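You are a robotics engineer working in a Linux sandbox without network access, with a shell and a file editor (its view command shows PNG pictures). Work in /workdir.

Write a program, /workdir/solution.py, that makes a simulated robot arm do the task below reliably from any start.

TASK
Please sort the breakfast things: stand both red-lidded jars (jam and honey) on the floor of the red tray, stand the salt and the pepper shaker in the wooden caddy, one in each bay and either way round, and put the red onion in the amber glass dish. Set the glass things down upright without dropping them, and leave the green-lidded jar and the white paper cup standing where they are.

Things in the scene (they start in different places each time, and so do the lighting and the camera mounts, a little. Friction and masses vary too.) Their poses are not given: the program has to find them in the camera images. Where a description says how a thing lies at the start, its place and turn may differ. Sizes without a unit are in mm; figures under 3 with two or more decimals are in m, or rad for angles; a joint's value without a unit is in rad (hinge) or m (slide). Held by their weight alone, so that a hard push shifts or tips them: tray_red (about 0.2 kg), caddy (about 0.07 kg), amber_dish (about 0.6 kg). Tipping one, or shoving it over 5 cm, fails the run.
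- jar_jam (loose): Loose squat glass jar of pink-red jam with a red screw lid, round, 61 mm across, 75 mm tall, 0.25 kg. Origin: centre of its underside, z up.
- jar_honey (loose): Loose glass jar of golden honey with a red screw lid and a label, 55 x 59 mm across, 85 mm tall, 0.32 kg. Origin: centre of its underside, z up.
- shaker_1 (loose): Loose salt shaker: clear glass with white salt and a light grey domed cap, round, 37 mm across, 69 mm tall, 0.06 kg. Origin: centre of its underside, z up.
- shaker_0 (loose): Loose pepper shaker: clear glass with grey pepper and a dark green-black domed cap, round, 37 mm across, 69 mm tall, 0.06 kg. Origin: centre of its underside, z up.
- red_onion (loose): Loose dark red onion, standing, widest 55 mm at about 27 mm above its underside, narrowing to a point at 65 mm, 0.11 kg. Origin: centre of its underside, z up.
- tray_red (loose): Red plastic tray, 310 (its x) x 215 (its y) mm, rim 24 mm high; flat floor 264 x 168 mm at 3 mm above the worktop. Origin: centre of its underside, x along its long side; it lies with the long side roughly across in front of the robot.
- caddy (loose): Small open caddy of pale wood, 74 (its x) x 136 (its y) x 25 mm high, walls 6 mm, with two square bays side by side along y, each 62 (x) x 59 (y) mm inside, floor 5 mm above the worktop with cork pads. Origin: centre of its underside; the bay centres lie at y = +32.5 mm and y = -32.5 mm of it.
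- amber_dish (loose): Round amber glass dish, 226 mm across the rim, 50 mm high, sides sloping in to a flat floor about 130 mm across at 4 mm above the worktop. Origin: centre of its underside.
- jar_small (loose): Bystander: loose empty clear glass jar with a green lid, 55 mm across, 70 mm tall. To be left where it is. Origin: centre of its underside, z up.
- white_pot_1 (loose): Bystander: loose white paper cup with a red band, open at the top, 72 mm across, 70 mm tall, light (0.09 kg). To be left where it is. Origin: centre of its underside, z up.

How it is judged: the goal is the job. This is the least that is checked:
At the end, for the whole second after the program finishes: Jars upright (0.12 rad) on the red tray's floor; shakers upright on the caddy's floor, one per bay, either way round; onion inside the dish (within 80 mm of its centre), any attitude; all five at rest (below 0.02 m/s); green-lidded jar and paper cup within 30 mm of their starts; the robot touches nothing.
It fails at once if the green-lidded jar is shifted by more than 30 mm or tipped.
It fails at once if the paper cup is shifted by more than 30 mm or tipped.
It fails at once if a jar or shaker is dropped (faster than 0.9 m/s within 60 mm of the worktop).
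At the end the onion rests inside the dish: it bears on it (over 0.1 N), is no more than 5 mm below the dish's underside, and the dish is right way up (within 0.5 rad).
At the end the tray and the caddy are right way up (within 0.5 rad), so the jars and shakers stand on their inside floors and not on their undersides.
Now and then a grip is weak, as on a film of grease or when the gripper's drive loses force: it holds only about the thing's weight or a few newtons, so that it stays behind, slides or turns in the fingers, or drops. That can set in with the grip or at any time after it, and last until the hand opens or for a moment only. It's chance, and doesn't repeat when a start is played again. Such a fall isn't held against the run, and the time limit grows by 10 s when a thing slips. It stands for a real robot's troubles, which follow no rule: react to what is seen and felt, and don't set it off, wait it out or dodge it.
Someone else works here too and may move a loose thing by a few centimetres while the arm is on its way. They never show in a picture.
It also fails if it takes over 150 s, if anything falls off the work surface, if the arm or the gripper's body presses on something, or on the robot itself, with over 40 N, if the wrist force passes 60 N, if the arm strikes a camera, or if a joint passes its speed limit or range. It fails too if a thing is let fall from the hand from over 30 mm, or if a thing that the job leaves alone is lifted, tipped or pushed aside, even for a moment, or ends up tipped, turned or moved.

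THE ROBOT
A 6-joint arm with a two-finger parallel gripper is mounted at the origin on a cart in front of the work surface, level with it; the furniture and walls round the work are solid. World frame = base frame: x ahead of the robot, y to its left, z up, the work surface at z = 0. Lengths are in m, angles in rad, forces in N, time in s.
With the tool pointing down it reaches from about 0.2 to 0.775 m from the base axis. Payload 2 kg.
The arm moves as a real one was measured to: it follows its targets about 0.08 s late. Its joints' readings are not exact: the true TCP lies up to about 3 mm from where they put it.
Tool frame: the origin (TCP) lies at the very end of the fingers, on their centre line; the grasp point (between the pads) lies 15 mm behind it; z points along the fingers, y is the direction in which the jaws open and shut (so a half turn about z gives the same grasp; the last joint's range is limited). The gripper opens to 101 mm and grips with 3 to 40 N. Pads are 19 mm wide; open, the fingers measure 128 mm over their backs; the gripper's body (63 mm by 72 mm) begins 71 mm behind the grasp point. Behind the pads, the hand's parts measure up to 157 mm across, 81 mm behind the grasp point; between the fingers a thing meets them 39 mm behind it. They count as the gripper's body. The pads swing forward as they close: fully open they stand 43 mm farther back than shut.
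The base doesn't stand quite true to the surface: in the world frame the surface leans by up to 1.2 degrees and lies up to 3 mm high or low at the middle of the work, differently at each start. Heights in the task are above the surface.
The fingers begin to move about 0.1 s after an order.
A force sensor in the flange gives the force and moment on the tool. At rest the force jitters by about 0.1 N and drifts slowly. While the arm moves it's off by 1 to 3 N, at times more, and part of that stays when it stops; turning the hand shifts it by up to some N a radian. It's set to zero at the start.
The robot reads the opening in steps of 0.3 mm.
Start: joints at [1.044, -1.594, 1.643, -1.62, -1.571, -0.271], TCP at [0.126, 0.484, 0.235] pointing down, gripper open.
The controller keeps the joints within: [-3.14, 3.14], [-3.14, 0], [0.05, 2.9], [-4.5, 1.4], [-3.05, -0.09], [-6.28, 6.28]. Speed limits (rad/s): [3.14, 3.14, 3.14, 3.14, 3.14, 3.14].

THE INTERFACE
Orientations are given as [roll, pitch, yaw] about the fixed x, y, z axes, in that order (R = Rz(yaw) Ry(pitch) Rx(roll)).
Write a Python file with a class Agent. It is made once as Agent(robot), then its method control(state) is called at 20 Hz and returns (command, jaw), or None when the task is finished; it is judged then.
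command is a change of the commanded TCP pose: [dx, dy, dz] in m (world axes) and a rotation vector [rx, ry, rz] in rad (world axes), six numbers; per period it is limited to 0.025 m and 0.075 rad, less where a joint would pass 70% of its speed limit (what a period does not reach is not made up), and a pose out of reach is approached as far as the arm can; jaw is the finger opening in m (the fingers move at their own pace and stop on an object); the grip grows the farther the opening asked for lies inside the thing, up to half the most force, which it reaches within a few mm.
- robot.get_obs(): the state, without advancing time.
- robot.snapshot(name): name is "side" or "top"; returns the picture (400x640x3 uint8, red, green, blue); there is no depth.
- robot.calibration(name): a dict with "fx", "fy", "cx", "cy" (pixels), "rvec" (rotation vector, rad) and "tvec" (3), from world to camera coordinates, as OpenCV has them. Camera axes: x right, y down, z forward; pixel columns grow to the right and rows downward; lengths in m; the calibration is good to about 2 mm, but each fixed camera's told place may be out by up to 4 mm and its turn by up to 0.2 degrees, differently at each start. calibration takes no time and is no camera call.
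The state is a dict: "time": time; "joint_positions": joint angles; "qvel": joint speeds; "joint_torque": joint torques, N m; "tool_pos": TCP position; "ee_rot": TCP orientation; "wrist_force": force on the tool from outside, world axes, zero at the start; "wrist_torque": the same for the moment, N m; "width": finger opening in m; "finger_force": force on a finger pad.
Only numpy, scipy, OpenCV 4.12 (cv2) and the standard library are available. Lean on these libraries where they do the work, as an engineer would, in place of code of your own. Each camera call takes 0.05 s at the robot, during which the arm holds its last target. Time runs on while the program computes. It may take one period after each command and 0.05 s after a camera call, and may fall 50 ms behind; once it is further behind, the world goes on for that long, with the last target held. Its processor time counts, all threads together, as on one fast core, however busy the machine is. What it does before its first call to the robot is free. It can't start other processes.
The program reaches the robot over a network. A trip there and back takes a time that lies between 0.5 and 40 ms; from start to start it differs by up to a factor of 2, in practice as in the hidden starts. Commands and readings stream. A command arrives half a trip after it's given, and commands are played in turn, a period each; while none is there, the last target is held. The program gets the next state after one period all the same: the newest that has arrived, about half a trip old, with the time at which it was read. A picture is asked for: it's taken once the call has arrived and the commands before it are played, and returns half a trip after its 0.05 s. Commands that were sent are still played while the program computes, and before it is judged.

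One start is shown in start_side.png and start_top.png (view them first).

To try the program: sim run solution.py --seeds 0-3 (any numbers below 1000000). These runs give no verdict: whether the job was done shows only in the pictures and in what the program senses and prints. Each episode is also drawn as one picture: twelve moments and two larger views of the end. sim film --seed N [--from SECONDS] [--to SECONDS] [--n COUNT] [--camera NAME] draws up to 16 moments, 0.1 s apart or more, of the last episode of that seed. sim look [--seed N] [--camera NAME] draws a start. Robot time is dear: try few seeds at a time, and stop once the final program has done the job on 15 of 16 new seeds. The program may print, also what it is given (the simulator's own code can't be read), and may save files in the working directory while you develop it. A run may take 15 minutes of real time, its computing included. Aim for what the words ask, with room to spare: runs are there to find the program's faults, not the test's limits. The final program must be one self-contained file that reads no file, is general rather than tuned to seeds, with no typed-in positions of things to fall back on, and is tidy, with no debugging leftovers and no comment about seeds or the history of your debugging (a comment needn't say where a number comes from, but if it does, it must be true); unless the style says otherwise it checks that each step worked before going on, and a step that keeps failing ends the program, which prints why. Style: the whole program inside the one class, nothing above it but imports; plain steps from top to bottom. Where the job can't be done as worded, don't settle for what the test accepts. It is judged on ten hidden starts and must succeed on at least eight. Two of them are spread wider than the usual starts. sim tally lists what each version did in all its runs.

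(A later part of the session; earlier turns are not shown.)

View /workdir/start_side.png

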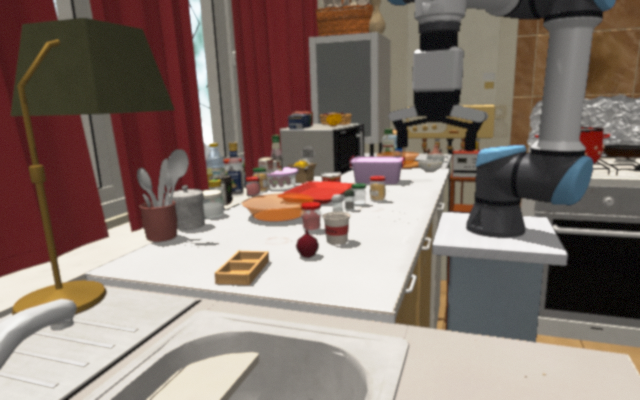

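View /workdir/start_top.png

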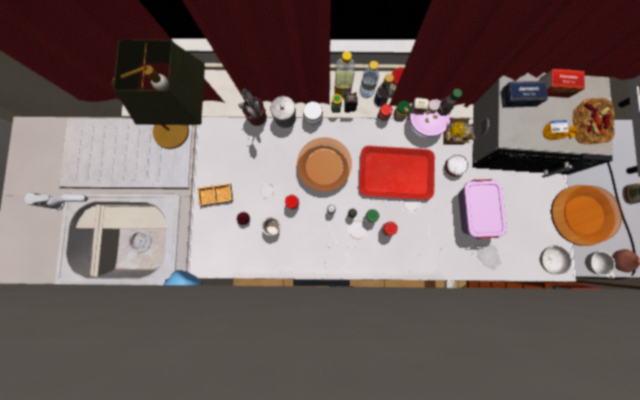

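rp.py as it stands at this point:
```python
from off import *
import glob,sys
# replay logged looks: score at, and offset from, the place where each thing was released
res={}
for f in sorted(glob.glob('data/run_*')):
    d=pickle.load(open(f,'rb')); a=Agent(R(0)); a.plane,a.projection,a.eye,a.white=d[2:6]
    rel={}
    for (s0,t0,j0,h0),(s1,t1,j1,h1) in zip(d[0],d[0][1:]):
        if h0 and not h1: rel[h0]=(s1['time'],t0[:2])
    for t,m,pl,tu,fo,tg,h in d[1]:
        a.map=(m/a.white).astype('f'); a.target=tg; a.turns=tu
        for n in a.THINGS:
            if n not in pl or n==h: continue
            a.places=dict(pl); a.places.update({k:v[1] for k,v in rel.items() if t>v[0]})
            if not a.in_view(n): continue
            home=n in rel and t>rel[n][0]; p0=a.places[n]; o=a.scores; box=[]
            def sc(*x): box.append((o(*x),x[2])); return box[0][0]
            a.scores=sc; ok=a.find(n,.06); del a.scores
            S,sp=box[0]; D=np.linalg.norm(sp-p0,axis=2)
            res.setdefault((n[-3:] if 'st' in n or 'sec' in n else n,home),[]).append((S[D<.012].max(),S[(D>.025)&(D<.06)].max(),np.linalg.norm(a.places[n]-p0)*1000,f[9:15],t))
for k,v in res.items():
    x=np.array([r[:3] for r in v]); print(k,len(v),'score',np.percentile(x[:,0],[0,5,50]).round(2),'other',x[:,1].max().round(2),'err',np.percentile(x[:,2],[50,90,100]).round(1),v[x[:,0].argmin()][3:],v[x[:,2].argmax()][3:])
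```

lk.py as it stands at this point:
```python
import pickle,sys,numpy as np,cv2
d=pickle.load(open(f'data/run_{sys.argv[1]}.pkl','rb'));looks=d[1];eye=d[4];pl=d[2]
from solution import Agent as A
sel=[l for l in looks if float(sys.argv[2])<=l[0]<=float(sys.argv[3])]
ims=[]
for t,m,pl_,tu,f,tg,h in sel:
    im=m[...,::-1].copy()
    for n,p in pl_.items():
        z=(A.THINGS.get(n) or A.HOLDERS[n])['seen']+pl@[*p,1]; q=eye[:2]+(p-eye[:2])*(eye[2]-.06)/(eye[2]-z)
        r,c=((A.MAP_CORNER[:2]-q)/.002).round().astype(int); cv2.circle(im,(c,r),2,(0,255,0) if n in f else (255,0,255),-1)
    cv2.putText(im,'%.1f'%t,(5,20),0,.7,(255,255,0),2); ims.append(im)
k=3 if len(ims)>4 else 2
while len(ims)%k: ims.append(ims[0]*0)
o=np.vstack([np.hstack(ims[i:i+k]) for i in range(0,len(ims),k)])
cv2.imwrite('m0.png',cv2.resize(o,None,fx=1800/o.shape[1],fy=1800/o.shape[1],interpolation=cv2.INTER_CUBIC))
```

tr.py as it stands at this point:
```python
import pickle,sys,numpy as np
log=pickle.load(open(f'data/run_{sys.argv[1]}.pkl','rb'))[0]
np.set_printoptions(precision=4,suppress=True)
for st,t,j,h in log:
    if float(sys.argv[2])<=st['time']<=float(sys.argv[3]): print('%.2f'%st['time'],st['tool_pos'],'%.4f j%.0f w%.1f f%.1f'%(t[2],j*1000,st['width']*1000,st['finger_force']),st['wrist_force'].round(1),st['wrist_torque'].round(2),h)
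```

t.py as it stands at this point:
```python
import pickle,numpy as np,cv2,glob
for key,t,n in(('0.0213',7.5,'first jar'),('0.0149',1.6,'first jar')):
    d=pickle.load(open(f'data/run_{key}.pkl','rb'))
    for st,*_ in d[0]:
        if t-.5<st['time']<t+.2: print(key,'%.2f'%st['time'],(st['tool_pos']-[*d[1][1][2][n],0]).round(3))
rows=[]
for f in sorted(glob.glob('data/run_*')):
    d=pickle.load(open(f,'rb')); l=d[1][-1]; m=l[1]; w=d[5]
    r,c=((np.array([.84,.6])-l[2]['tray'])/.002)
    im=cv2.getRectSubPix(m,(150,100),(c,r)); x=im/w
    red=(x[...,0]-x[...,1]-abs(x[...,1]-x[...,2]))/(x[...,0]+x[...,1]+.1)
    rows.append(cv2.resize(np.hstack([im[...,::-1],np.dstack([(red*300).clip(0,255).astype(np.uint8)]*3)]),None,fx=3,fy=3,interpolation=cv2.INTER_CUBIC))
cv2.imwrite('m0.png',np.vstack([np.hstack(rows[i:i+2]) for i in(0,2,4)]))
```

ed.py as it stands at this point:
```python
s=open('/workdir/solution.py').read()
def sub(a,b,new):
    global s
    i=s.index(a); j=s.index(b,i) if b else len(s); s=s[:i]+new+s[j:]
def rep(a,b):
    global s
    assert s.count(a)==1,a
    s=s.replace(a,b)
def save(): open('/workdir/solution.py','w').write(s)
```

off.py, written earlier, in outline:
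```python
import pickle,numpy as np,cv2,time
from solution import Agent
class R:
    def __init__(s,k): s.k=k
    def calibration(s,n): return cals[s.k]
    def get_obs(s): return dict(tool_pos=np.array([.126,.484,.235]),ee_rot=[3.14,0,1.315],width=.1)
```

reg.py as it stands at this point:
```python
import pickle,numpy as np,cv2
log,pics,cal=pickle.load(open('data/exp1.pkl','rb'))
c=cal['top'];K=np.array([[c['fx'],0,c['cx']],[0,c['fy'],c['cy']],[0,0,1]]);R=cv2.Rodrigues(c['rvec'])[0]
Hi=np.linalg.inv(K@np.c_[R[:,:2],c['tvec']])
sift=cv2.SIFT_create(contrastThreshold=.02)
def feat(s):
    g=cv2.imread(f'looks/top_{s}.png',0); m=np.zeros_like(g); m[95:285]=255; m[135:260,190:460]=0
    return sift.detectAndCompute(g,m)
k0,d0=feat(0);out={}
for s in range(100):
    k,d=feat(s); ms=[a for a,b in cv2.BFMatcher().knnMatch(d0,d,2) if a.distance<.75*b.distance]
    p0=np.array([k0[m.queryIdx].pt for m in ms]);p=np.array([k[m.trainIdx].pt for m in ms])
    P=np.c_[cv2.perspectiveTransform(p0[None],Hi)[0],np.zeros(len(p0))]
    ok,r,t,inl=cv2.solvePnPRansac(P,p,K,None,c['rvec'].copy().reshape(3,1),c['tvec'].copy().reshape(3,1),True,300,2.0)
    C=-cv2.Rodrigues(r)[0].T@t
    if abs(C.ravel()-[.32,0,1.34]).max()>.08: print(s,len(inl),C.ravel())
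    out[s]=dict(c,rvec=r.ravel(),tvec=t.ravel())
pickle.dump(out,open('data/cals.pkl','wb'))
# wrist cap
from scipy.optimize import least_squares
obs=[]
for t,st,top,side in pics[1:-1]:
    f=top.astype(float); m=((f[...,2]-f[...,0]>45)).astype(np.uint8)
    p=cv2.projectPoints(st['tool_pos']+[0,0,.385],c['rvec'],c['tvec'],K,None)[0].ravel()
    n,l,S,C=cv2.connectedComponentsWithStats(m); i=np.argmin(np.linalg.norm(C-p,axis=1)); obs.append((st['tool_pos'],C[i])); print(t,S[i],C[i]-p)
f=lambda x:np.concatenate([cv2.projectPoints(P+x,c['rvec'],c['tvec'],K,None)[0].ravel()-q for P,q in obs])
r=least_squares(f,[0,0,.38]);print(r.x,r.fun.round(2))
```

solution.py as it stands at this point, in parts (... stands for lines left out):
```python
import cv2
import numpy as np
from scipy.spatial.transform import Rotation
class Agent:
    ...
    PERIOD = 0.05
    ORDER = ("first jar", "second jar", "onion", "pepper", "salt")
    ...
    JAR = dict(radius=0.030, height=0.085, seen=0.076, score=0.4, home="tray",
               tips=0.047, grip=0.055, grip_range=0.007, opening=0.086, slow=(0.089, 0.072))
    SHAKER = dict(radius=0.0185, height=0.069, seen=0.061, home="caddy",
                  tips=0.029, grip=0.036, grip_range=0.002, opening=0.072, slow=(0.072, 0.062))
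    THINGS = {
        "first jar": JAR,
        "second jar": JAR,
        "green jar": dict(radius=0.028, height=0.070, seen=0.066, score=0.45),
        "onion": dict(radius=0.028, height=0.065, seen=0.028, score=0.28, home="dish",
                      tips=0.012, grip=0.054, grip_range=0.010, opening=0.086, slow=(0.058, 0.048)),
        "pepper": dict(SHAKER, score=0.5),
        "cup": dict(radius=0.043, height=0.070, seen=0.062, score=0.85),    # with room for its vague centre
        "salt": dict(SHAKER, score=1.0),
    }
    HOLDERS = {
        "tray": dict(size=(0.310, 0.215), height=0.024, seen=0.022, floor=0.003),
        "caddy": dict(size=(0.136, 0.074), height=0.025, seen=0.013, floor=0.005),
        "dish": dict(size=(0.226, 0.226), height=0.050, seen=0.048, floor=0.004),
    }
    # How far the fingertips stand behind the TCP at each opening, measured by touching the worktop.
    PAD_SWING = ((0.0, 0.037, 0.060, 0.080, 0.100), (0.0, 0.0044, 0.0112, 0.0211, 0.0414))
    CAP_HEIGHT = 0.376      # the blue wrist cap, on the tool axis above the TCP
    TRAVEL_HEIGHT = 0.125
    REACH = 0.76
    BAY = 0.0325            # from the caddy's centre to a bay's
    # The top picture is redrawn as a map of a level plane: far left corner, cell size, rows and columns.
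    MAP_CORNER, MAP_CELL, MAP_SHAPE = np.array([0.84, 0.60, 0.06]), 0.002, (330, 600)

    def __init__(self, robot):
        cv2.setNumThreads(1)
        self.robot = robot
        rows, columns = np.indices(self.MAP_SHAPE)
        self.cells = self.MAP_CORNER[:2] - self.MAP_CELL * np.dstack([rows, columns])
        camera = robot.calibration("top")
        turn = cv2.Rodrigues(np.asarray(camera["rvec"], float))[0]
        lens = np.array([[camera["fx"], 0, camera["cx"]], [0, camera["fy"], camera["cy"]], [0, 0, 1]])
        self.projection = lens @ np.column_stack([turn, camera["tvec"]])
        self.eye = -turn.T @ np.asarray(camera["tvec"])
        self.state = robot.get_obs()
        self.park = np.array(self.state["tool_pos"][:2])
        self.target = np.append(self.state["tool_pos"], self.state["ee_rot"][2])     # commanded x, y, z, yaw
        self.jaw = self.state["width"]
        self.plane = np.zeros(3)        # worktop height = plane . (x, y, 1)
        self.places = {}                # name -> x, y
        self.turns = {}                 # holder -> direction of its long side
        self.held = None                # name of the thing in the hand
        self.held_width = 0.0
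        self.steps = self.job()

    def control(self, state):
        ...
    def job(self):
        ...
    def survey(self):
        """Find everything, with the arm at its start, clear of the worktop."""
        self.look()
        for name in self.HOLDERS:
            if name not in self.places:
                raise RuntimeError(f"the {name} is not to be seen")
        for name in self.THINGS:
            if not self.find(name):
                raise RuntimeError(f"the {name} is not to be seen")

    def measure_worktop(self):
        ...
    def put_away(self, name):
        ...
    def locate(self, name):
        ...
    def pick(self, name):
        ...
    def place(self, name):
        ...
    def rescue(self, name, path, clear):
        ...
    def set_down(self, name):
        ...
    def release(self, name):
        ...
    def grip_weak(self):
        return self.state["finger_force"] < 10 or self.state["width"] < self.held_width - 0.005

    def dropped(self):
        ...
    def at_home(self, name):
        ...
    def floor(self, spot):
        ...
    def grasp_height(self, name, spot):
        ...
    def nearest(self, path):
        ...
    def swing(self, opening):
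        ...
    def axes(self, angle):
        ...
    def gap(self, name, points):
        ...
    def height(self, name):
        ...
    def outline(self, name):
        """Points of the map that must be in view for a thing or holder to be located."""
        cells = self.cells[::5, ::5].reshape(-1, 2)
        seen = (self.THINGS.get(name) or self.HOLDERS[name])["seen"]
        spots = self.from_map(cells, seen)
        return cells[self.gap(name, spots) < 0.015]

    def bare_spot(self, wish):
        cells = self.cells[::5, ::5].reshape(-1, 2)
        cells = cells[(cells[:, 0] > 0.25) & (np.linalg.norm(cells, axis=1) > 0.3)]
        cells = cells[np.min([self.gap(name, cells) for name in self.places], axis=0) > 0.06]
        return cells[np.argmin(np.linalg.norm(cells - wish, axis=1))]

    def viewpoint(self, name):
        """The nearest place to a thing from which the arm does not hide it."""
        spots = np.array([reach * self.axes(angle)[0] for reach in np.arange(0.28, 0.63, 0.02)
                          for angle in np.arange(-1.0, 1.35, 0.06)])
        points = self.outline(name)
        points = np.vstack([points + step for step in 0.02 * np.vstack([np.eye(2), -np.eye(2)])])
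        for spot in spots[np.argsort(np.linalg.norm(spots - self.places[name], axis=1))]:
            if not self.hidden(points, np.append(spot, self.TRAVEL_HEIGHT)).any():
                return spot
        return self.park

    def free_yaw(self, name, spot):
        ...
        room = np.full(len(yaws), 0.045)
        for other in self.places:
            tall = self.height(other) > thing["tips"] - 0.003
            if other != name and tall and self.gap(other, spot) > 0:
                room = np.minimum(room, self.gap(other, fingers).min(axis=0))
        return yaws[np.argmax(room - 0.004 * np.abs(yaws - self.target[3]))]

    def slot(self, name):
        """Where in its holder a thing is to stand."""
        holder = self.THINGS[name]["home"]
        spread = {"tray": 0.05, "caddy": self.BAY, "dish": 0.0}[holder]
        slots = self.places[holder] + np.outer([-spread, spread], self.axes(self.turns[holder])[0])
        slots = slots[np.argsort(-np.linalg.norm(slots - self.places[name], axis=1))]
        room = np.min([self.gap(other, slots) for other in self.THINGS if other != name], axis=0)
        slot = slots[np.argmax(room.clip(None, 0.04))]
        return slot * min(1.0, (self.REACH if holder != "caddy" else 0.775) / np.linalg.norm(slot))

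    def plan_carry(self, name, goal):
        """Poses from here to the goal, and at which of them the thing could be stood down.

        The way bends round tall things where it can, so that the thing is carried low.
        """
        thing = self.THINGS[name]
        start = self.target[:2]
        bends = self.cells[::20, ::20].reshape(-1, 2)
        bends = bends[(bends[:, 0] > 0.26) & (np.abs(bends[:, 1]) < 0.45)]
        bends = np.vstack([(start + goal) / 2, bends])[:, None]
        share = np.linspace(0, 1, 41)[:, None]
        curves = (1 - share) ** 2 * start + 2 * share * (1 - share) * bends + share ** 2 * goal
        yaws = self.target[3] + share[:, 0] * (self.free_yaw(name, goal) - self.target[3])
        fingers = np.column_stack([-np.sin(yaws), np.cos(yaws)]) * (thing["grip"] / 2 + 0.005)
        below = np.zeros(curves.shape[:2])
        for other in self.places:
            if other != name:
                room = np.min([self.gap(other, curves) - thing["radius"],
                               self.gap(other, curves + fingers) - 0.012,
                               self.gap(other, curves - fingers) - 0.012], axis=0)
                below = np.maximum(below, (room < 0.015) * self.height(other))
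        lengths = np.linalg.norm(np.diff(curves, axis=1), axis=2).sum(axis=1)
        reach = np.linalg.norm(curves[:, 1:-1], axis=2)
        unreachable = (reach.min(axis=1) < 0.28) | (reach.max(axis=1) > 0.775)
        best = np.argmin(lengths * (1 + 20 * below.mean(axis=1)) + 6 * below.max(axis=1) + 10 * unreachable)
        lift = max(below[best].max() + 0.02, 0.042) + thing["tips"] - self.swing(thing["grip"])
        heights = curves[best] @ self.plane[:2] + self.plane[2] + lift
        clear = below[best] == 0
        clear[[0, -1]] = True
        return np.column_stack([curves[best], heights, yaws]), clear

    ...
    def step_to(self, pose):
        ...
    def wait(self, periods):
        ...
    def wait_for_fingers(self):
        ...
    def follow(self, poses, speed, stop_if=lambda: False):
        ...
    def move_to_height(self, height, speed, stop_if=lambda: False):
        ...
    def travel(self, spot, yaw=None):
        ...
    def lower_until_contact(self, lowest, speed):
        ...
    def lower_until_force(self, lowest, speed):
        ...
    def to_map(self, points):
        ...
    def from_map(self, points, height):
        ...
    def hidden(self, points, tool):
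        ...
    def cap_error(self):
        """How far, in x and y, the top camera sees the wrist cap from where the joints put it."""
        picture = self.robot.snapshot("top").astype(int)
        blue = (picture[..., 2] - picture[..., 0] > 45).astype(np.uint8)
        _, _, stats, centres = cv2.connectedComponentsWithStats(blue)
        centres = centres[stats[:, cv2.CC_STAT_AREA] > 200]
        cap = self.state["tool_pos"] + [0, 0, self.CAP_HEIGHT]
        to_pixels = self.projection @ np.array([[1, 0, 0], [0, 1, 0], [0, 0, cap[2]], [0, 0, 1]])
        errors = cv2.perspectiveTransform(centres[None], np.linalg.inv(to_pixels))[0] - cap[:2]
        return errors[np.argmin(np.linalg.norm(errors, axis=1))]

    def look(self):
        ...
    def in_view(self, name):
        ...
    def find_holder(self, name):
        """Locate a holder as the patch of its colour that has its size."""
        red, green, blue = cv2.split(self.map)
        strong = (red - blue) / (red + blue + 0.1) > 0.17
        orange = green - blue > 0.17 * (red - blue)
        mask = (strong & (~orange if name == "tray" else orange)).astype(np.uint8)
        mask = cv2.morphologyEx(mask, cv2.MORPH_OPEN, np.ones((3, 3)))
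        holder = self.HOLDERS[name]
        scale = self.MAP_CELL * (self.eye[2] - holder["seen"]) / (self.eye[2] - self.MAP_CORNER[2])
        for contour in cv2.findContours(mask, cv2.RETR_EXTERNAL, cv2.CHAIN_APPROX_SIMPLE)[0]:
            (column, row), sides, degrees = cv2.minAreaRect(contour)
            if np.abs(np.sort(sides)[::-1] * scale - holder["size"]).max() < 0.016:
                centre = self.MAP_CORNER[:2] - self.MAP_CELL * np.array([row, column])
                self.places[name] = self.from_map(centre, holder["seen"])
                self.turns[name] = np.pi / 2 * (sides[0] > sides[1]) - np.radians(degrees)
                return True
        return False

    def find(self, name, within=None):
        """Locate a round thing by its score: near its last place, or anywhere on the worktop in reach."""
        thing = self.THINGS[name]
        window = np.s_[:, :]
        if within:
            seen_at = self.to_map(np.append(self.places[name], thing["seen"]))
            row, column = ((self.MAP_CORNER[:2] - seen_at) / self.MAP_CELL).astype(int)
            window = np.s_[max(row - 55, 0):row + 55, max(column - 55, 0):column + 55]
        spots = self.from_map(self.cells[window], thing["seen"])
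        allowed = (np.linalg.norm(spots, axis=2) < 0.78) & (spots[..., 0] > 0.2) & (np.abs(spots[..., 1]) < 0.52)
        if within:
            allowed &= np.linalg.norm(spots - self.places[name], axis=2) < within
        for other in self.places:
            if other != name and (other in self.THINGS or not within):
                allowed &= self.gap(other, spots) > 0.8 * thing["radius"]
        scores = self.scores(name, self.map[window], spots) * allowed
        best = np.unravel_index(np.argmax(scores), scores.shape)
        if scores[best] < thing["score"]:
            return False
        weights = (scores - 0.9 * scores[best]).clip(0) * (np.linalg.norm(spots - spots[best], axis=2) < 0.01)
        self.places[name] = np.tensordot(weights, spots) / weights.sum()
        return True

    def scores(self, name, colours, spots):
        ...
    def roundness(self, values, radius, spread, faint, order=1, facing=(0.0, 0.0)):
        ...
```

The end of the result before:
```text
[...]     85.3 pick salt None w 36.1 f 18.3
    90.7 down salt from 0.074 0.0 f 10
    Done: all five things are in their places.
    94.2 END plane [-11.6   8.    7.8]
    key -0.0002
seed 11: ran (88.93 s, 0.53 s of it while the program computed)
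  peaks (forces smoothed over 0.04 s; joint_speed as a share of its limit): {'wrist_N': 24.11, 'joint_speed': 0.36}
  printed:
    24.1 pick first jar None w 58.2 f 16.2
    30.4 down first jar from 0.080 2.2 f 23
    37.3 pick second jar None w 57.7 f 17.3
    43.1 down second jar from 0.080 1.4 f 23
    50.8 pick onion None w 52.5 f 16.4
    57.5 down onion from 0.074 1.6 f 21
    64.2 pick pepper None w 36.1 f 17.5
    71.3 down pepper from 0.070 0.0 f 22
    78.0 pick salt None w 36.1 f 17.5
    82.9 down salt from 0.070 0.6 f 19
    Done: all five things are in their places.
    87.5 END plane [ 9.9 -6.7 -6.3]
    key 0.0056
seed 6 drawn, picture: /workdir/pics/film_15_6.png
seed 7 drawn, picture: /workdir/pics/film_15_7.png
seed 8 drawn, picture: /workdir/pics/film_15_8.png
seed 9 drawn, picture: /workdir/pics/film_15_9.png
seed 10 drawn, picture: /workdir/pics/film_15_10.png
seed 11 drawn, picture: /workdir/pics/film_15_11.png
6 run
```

```bash
cd /workdir; python3 rp.py; python3 lk.py -0.0115 70 92; python3 tr.py -0.0002 88 91 | awk 'NR%3==0'; cat > t.py <<'E'
import pickle,numpy as np,glob
for key,t,n in(('0.0115',13.2,'first jar'),('0.0183',7.0,'first jar')):
    d=pickle.load(open(f'data/run_{key}.pkl','rb'))
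    for st,*_ in d[0]:
        if t-.06<st['time']<t+.06: print(key,'%.2f'%st['time'],(st['tool_pos']-[*d[1][1][2][n],0]).round(3))
for f in glob.glob('data/run_*'):
    L=pickle.load(open(f,'rb'))[0]; print(f,[(round(s['time'],1),round(s['finger_force'],1)) for s,t,j,h in L if h and s['finger_force']<15][:14])
E
python3 t.py
```

View /workdir/m0.png

```text
('jar', False) 50 score [0.72 0.76 0.82] other 0.21 err [0. 0. 0.] ('-0.000', 35.4833) ('0.0136', 20.0917)
('green jar', False) 143 score [0.52 0.58 0.72] other 0.16 err [0.  0.1 0.1] ('0.0213', 119.2) ('0.0213', 94.8333)
('onion', False) 63 score [0.5  0.57 0.66] other 0.34 err [0. 0. 0.] ('-0.000', 34.0583) ('-0.000', 50.7583)
('pepper', False) 83 score [0.65 0.66 0.77] other 0.4 err [0.  0.1 0.1] ('-0.011', 18.9167) ('-0.011', 49.85)
('cup', False) 133 score [1.12 1.15 1.34] other 1.22 err [0. 0. 0.] ('-0.000', 50.7583) ('0.0129', 65.5167)
('salt', False) 115 score [1.19 1.58 1.84] other 0.98 err [0.  0.  0.1] ('-0.007', 34.4) ('-0.007', 34.4)
('jar', True) 279 score [0.53 0.55 0.74] other 0.57 err [3.4 5.2 7. ] ('0.0149', 115.3667) ('0.0056', 59.6667)
('onion', True) 93 score [0.53 0.58 0.7 ] other 0.07 err [2.3 3.  3.1] ('-0.011', 80.175) ('0.0213', 93.225)
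('pepper', True) 64 score [0.46 0.56 0.66] other 0.35 err [3.1 3.8 5.5] ('-0.011', 80.175) ('0.0129', 88.65)
('salt', True) 36 score [1.26 1.27 1.46] other 1.57 err [2.8 3.8 4.4] ('0.0149', 109.3) ('0.0056', 84.9083)
88.12 [0.5508 0.3661 0.0626] 0.0600 j21 w36.4 f10.4 [-0.   0.5 -0. ] [-0.02 -0.01  0.02] salt
88.27 [0.5508 0.3661 0.0596] 0.0570 j21 w36.4 f10.4 [0.3 0.2 0.1] [-0.01 -0.   -0.01] salt
88.42 [0.5508 0.3661 0.0566] 0.0540 j21 w36.4 f10.4 [0.5 0.3 0.2] [-0.03  0.02  0.02] salt
88.57 [0.5508 0.3661 0.0536] 0.0510 j21 w36.4 f10.4 [-0.4  0.1  0.1] [-0.01 -0.01 -0.01] salt
88.72 [0.5508 0.3661 0.0506] 0.0480 j21 w36.4 f10.4 [-0.  -0.5 -0.3] [-0.03 -0.01  0.02] salt
88.87 [0.5508 0.3661 0.0476] 0.0450 j21 w36.4 f10.4 [ 0.1  0.3 -0.3] [-0.03  0.01  0.01] salt
89.02 [0.5508 0.3661 0.0446] 0.0420 j21 w36.4 f10.4 [ 0.   0.4 -0.5] [-0.03 -0.02  0.01] salt
89.17 [0.5508 0.3661 0.0416] 0.0390 j21 w36.4 f10.4 [ 0.3  0.9 -0.3] [-0.04  0.    0.02] salt
89.32 [0.5507 0.366  0.039 ] 0.0387 j21 w36.4 f10.4 [ 0.2  0.6 -0.6] [-0.02  0.01  0.01] salt
89.47 [0.5508 0.3661 0.0385] 0.0376 j21 w36.4 f10.4 [ 0.1  0.6 -0.2] [-0.01 -0.01  0.  ] salt
89.62 [0.5508 0.3661 0.0374] 0.0366 j21 w36.4 f10.4 [-0.2 -0.2  0.1] [ 0.   -0.    0.01] salt
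89.77 [0.5508 0.3661 0.0364] 0.0355 j21 w36.4 f10.4 [ 0.1 -0.2 -0.2] [-0.01 -0.    0.01] salt
89.92 [0.5508 0.3661 0.0353] 0.0345 j21 w36.4 f10.4 [-0.1  0.3 -0.5] [-0.04  0.01  0.  ] salt
90.07 [0.5509 0.3661 0.0344] 0.0334 j21 w36.4 f10.5 [0.3 0.3 1.5] [-0.07  0.01  0.01] salt
90.22 [0.5509 0.3661 0.0334] 0.0324 j21 w36.4 f10.4 [-0.2  0.2  1.4] [-0.01 -0.01 -0.01] salt
90.37 [0.5509 0.3661 0.0323] 0.0313 j21 w36.4 f10.4 [0.3 0.2 1.7] [-0.02 -0.02 -0.01] salt
90.52 [0.5509 0.3661 0.0313] 0.0303 j21 w36.4 f10.4 [0.  0.4 1.3] [-0.03  0.    0.01] salt
90.67 [0.5509 0.3661 0.0303] 0.0300 j21 w36.6 f10.4 [0.2 0.1 1.7] [-0.02 -0.01  0.  ] salt
90.82 [0.5509 0.3661 0.0301] 0.0300 j60 w36.6 f10.4 [-0.1  0.5  1.4] [-0.03  0.01  0.01] None
90.97 [0.5508 0.3661 0.03  ] 0.0300 j60 w53.1 f0.0 [0.  0.4 0.8] [-0.02  0.02  0.01] None
0.0115 13.16 [0.06  0.132 0.125]
0.0115 13.21 [0.047 0.117 0.125]
0.0115 13.26 [0.033 0.103 0.125]
0.0183 6.98 [-0.027  0.152  0.125]
0.0183 7.03 [-0.016  0.134  0.125]
data/run_0.0056.pkl []
data/run_0.0149.pkl []
data/run_0.0187.pkl [(82.3, 5.9), (82.3, 3.0), (82.4, 2.6), (82.4, 2.2), (82.5, 2.3), (82.5, 2.4), (82.6, 1.3), (82.6, 1.7), (82.7, 3.3), (82.7, 0.0), (82.8, 0.0), (82.8, 0.0), (82.9, 0.0), (82.9, 0.0)]
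data/run_0.0136.pkl [(49.6, 9.7), (49.7, 7.8), (49.7, 7.5), (49.8, 7.4), (49.8, 7.4), (49.9, 7.1), (49.9, 7.1), (50.0, 7.1), (50.0, 7.1), (50.1, 7.2), (50.1, 7.2), (50.2, 7.3), (50.2, 7.3), (50.3, 7.3)]
data/run_0.0115.pkl []
data/run_0.0213.pkl []
data/run_-0.0115.pkl []
data/run_-0.0002.pkl [(85.6, 11.5), (85.7, 10.5), (85.7, 10.4), (85.8, 10.4), (85.8, 10.4), (85.9, 10.4), (85.9, 10.4), (86.0, 10.4), (86.0, 10.4), (86.1, 10.4), (86.1, 10.4), (86.2, 10.4), (86.2, 10.4), (86.3, 10.4)]
data/run_0.0183.pkl []
data/run_-0.0077.pkl []
data/run_0.0092.pkl [(20.9, 7.4), (21.0, 4.4), (21.0, 6.3), (21.1, 5.9), (21.1, 6.4), (21.2, 6.5), (21.2, 0.4), (21.3, 0.0), (21.3, 0.0), (21.4, 0.0), (21.4, 0.0), (21.5, 0.0), (21.5, 0.0), (21.6, 0.0)]
data/run_0.0129.pkl []
```

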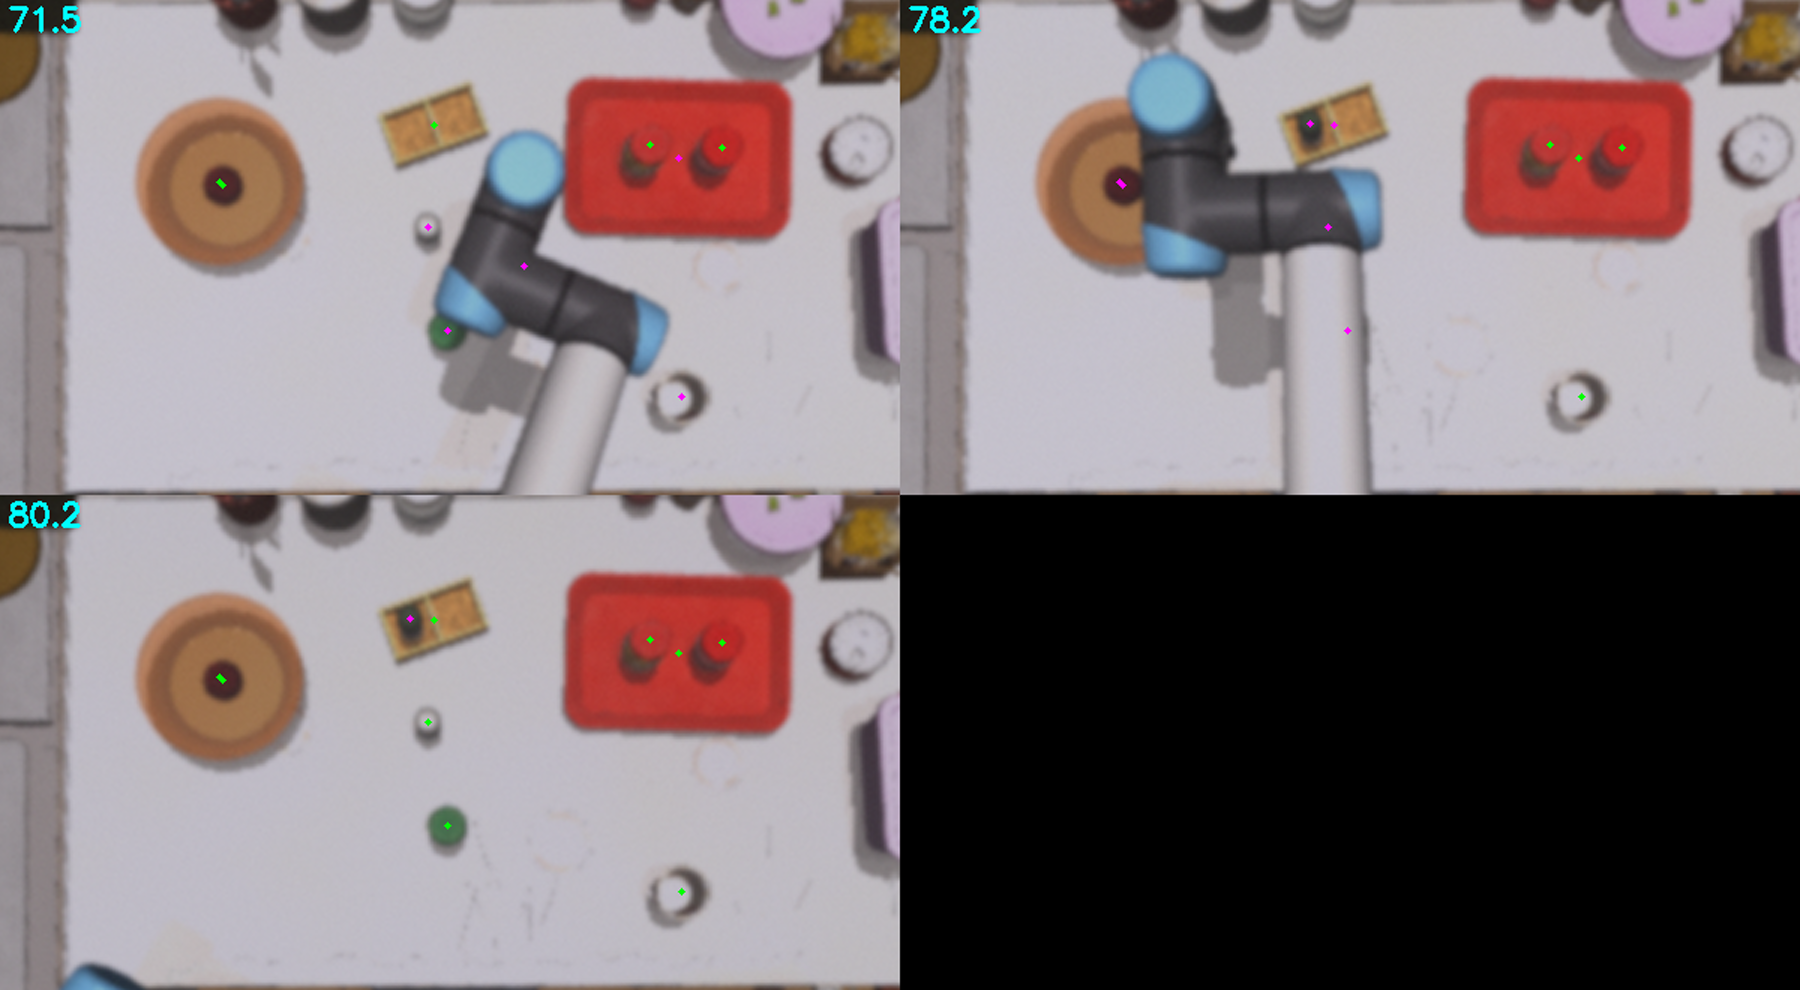

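```bash
cd /workdir; python3 - <<'E'
from ed import *
rep('''        for name in self.THINGS:
            if not self.find(name):
                raise RuntimeError(f"the {name} is not to be seen")
''','''        for name, thing in self.THINGS.items():
            self.least_score[name] = 0.6 * thing["score"]
            score = self.find(name)
            if not score:
                raise RuntimeError(f"the {name} is not to be seen")
            self.least_score[name] = min(thing["score"], 0.75 * score)      # less in poor light
''')
rep('''        self.held = None                # name''','''        self.least_score = {}           # thing -> score it needs to count as found
        self.held = None                # name''')
rep('''        if scores[best] < thing["score"]:
            return False
''','''        in_caddy = self.gap("caddy", spots[best]) < 0       # where the contrast is lower
        if scores[best] < self.least_score[name] * (0.7 if in_caddy else 1.0):
            return 0.0
''')
rep('''weights.sum()
        return True''','''weights.sum()
        return scores[best]''')
rep('''"""Locate a round thing by its score: near its last place, or anywhere on the worktop in reach."""''','''"""Locate a round thing near its last place, or anywhere in reach. Returns its score, 0 if not found."""''')
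rep('self.state["finger_force"] < 10','self.state["finger_force"] < 13')
rep('''        clear[[0, -1]] = True
''','''        clear[0] |= np.linalg.norm(start - self.places[name]) < 0.002
        clear[-1] = True
''')
sub('    def slot(','    def plan_carry','''    def slot(self, name):
        """Where in its holder a thing is to stand: the first slot with room, of two alike the farther."""
        holder = self.THINGS[name]["home"]
        axes = self.axes(self.turns[holder])
        axes[0] *= np.copysign(1, axes[0] @ (self.places[holder] - self.places[name]))
        slots = self.places[holder] + np.array(self.HOLDERS[holder]["slots"]) @ axes
        if holder != "caddy":
            slots *= (self.REACH / np.linalg.norm(slots, axis=1, keepdims=True)).clip(None, 1)
        room = np.min([self.gap(other, slots) for other in self.THINGS if other != name], axis=0)
        return slots[np.argmax(room.clip(None, self.THINGS[name]["radius"] + 0.025))]

''')
sub('    HOLDERS = {','    # How far','''    BAY = 0.0325            # from the caddy's centre to a bay's
    # slots: places to stand a thing, along and across the holder from its centre.
    HOLDERS = {
        "tray": dict(size=(0.310, 0.215), height=0.024, seen=0.022, floor=0.003,
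                     slots=((0.05, 0), (-0.05, 0), (0.085, 0.03), (0.085, -0.03), (-0.085, 0.03), (-0.085, -0.03))),
        "dish": dict(size=(0.226, 0.226), height=0.050, seen=0.048, floor=0.004, slots=((0, 0),)),
        "caddy": dict(size=(0.136, 0.074), height=0.025, seen=0.013, floor=0.005, slots=((BAY, 0), (-BAY, 0))),
    }
''')
rep("    REACH = 0.76\n    BAY = 0.0325            # from the caddy's centre to a bay's\n","    REACH = 0.76\n")
sub('        mask = (strong &','    def find(self','''        patches = strong & (~orange if name == "tray" else orange)
        if name == "caddy" and "dish" in self.places:
            patches &= self.gap("dish", self.from_map(self.cells, self.HOLDERS["dish"]["seen"])) > 0.004
        holder = self.HOLDERS[name]
        scale = self.MAP_CELL * (self.eye[2] - holder["seen"]) / (self.eye[2] - self.MAP_CORNER[2])
        # The wider brush takes off things of the same colour that touch the outline.
        for width in (3, 17 if name == "caddy" else 47):
            brush = cv2.getStructuringElement(cv2.MORPH_ELLIPSE, (width, width))
            mask = cv2.morphologyEx(patches.astype(np.uint8), cv2.MORPH_OPEN, brush)
            for contour in cv2.findContours(mask, cv2.RETR_EXTERNAL, cv2.CHAIN_APPROX_SIMPLE)[0]:
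                (column, row), sides, degrees = cv2.minAreaRect(contour)
                if np.abs(np.sort(sides)[::-1] * scale - holder["size"]).max() < 0.016:
                    centre = self.MAP_CORNER[:2] - self.MAP_CELL * np.array([row, column])
                    self.places[name] = self.from_map(centre, holder["seen"])
                    self.turns[name] = np.pi / 2 * (sides[0] > sides[1]) - np.radians(degrees)
                    return True
        return False

''')
rep('''        picture = self.robot.snapshot("top").astype(int)
        blue = (picture[..., 2] - picture[..., 0] > 45)''','''        picture = self.robot.snapshot("top") / self.white
        blue = (picture[..., 2] - picture[..., 0] > 0.23)''')
sub('    def bare_spot','    def viewpoint','''    def bare_spot(self, wish):
        """A spot of bare worktop near the wished one, keeping above all to its x."""
        cells = self.cells[::5, ::5].reshape(-1, 2)
        reach = np.linalg.norm(cells, axis=1)
        cells = cells[(cells[:, 0] > 0.24) & (np.abs(cells[:, 1]) < 0.4) & (reach > 0.3) & (reach < 0.72)]
        cells = cells[np.min([self.gap(name, cells) for name in self.places], axis=0) > 0.065]
        return cells[np.argmin(np.linalg.norm((cells - wish) * [2.5, 1], axis=1))]

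''')
save()
E
for s in $(seq 100 219); do f=$(sim look --seed $s --camera top | awk '{print $2}'); mv $f looks/top_$s.png; done
sed -i 's/for s in range(100)/for s in range(220)/' reg.py; python3 reg.py | head -8
cat > t.py <<'E'
from off import *
rows=[];tri=[];bad=[]
for k in range(220):
    a=Agent(R(k))
    try: a.survey()
    except RuntimeError as e: print(k,e); continue
    r=[]
    for n in a.THINGS:
        sp=a.from_map(a.cells,a.THINGS[n]['seen']); S=a.scores(n,a.map,sp); ok=(np.linalg.norm(sp,axis=2)<.78)&(sp[...,0]>.2)&(abs(sp[...,1])<.52)
        v=S[np.linalg.norm(sp-a.places[n],axis=2)<.006].max()
        for o in a.places: ok&=a.gap(o,sp)>.8*a.THINGS[n]['radius']
        r.append((v,S[ok].max(),np.linalg.norm(a.places[n])))
    rows.append(r)
    p=np.array([a.bare_spot(w) for w in((0.30, 0.28), (0.52, 0.0), (0.30, -0.28))]); W=np.linalg.inv(np.c_[p,np.ones(3)])
    tri.append(max(np.abs(np.append(q,1)@W).sum() for q in a.places.values()))
    ps=np.array([a.places[n] for n in a.THINGS]); D=np.linalg.norm(ps[:,None]-ps,axis=2)+np.eye(7); bad.append((D.min(),max(np.linalg.norm(a.places[h]) for h in a.HOLDERS)))
rows=np.array(rows)
for j,n in enumerate(a.THINGS):
    x=rows[:,j]; o=np.argsort(x[:,0]/x[:,1])[:4]; print(n,x[:,0].min().round(2),x[:,1].max().round(2),[(int(i),*x[i,:2].round(2).tolist()) for i in o],x[:,2].min().round(2),x[:,2].max().round(2))
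print(np.percentile(tri,[50,90,100]),np.min(bad,0),np.max(bad,0))
E
python3 t.py
```

```text
35 118 [ 4.02276949e-01 -1.20229150e-03  1.38865720e+00]
71 60 [0.21637891 0.01286948 1.3226363 ]
126 97 [ 0.47279481 -0.01234058  1.40670502]
151 26 [0.49330346 0.02119853 1.37913996]
199 81 [ 0.41966182 -0.00777241  1.37693653]
201 58 [ 0.4750351  -0.00445988  1.4549548 ]
218 94 [0.21961759 0.00548735 1.33121375]
a [414 226  30  29 702] [-2.00065047 -1.03371101]
126 the tray is not to be seen
first jar 0.64 0.15 [(11, 0.86, 0.15), (182, 0.78, 0.13), (177, 0.87, 0.14), (45, 0.88, 0.14)] 0.42 0.59
second jar 0.57 0.15 [(11, 0.79, 0.15), (177, 0.8, 0.14), (182, 0.75, 0.13), (170, 0.6, 0.1)] 0.42 0.62
green jar 0.5 0.42 [(70, 0.57, 0.36), (94, 0.62, 0.39), (196, 0.59, 0.37), (185, 0.63, 0.38)] 0.3 0.51
onion 0.37 0.32 [(41, 0.49, 0.31), (145, 0.55, 0.3), (134, 0.54, 0.3), (20, 0.63, 0.32)] 0.43 0.6
pepper 0.53 0.53 [(90, 0.61, 0.47), (182, 0.64, 0.47), (211, 0.59, 0.42), (190, 0.53, 0.37)] 0.42 0.6
cup 0.86 1.08 [(184, 1.27, 1.08), (127, 0.86, 0.72), (182, 1.2, 0.89), (176, 0.91, 0.67)] 0.29 0.55
salt 1.2 1.19 [(161, 1.27, 1.11), (139, 1.32, 1.15), (123, 1.35, 0.98), (133, 1.46, 1.03)] 0.42 0.59
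[3.03291186 4.04654602 7.72762219] [0.06781981 0.64421914] [0.12109558 0.72996771]
```

```bash
cd /workdir; cat > t.py <<'E'
from off import *
ims=[];crop={'salt':[],'cup':[]}
for k in range(100,220):
    a=Agent(R(k))
    try: a.survey()
    except RuntimeError as e: pass
    im=(a.map[...,::-1]*a.white[::-1]).clip(0,255).astype(np.uint8).copy()
    D=1
    if 'salt' in a.places:
        ps=np.array([a.places[n] for n in a.THINGS]); D=(np.linalg.norm(ps[:,None]-ps,axis=2)+np.eye(7)).min()
    for n in crop:
        r,c=(a.MAP_CORNER[:2]-a.places.get(n,np.zeros(2)))/.002; z=cv2.resize(cv2.getRectSubPix(im,(48,48),(c,r)),None,fx=1.6,fy=1.6); cv2.putText(z,str(k),(0,10),0,.35,(255,0,0)); crop[n].append(z)
    if k in(126,161,139,184,127) or D<.08:
        for n,p in a.places.items():
            r,c=((a.MAP_CORNER[:2]-p)/.002).astype(int); cv2.putText(im,n[:2],(c+12,r),0,.6,(255,0,0),2)
        cv2.putText(im,'%d %.3f'%(k,D),(5,25),0,.8,(0,255,0),2); ims.append(im)
ims=(ims+[ims[0]*0]*9)[:9]
cv2.imwrite('m0.png',np.vstack([np.hstack(ims[i:i+3]) for i in(0,3,6)]))
cv2.imwrite('m1.png',np.hstack([np.vstack([np.hstack(crop[n][i*12:i*12+12]) for i in range(10)]) for n in crop]))
E
python3 t.py
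```

View /workdir/m0.png

View /workdir/m1.png

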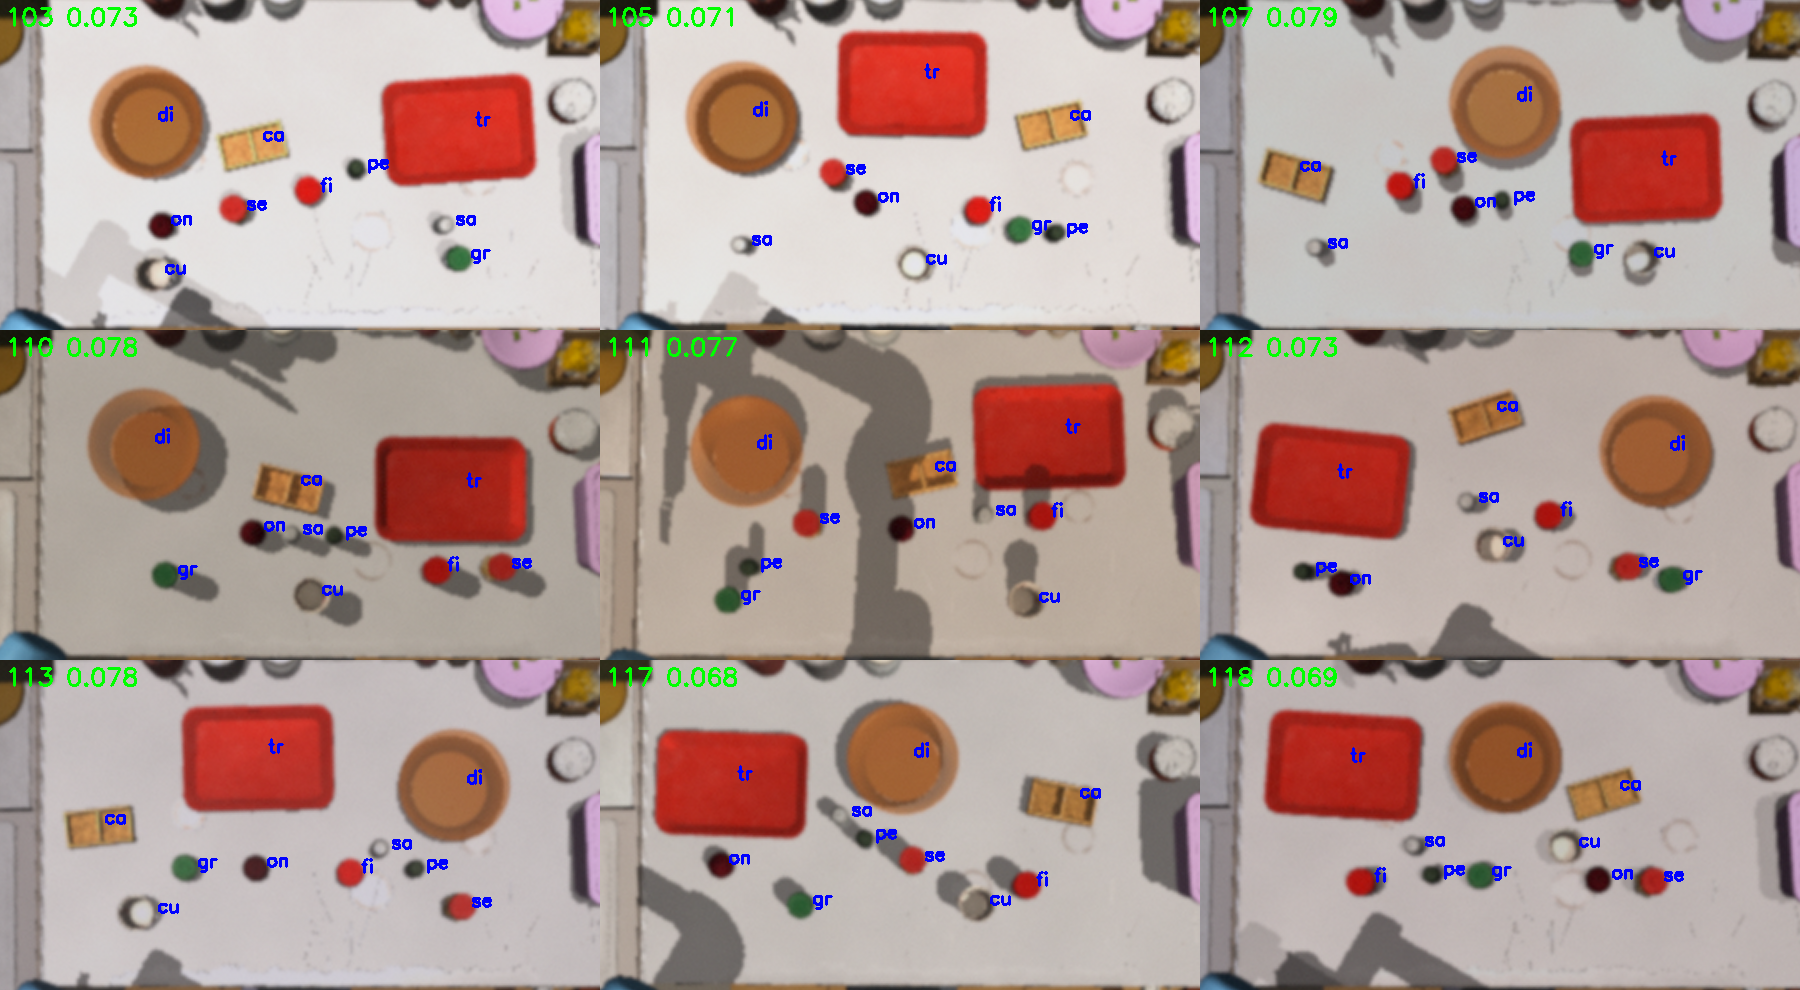

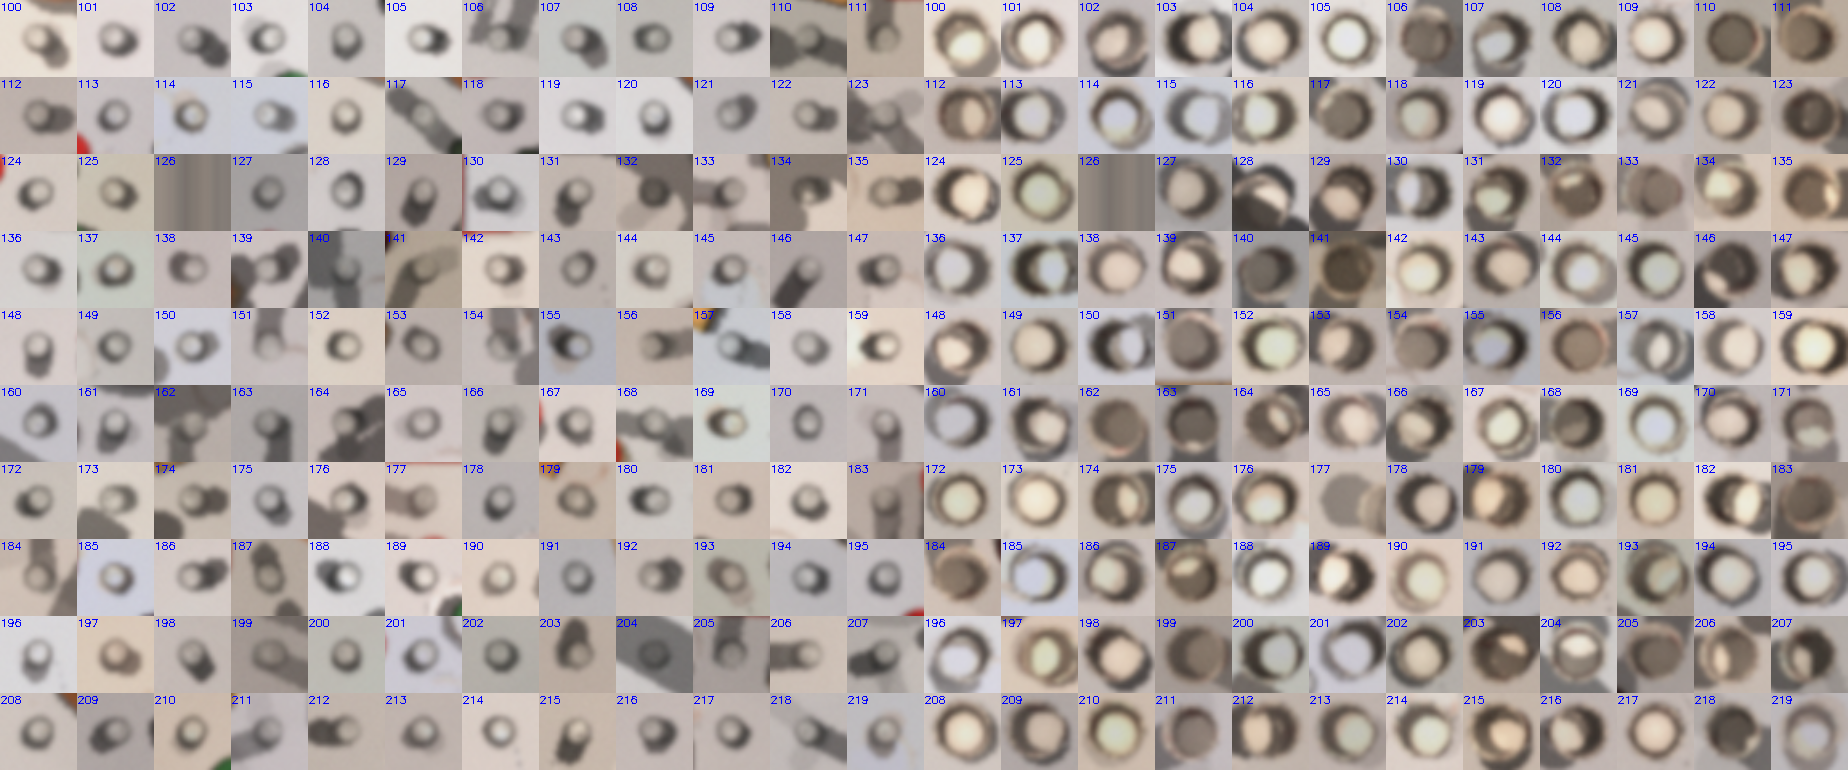

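```bash
cd /workdir; cat > t.py <<'E'
from off import *
out=[];T=[]
for k in range(220):
    a=Agent(R(k))
    try: a.survey()
    except RuntimeError as e:
        cv2.imwrite('m0.png',np.hstack([cv2.imread(f'looks/top_{k}.png')[:330],(a.map[...,::-1]*a.white[::-1]).clip(0,255).astype(np.uint8)])); continue
    for n in a.ORDER:
        th=a.THINGS[n]; p=a.places[n]; t=time.time(); v=a.viewpoint(n); y=a.free_yaw(n,p); a.target=np.array([*p,.03,y])
        f=p+np.outer([-1,1],[-np.sin(y),np.cos(y)])*(th['opening']/2+.007)
        room=min((a.gap(o,f).min(),o) for o in a.places if o!=n and a.height(o)>th['tips']-.003)
        g=a.slot(n); path,clear=a.plan_carry(n,g); a.places[n]=g; assert a.at_home(n),(k,n)
        out.append((round(room[0],3),room[1],k,n,path[0,2]-a.grasp_height(n,p),np.linalg.norm(v-p),np.linalg.norm(g),abs(path[-1,3]-y),np.linalg.norm(np.diff(path[:,:2],axis=0),axis=1).sum())); T.append(time.time()-t)
print([o[:4] for o in sorted(out)[:10]]); print(np.percentile([o[4:] for o in out],[0,50,80,100],axis=0).round(3),max(T))
E
python3 t.py
```

View /workdir/m0.png

```text
[(np.float64(0.022), 'cup', 77, 'onion'), (np.float64(0.026), 'cup', 13, 'onion'), (np.float64(0.032), 'cup', 180, 'onion'), (np.float64(0.033), 'dish', 120, 'first jar'), (np.float64(0.033), 'green jar', 0, 'salt'), (np.float64(0.034), 'cup', 59, 'second jar'), (np.float64(0.034), 'green jar', 153, 'onion'), (np.float64(0.034), 'salt', 177, 'onion'), (np.float64(0.034), 'second jar', 29, 'first jar'), (np.float64(0.037), 'cup', 56, 'second jar')]
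[[0.044 0.063 0.523 0.    0.097]
 [0.045 0.11  0.67  0.    0.338]
 [0.07  0.119 0.693 0.    0.561]
 [0.105 0.136 0.758 1.7   0.891]] 0.052875518798828125
```

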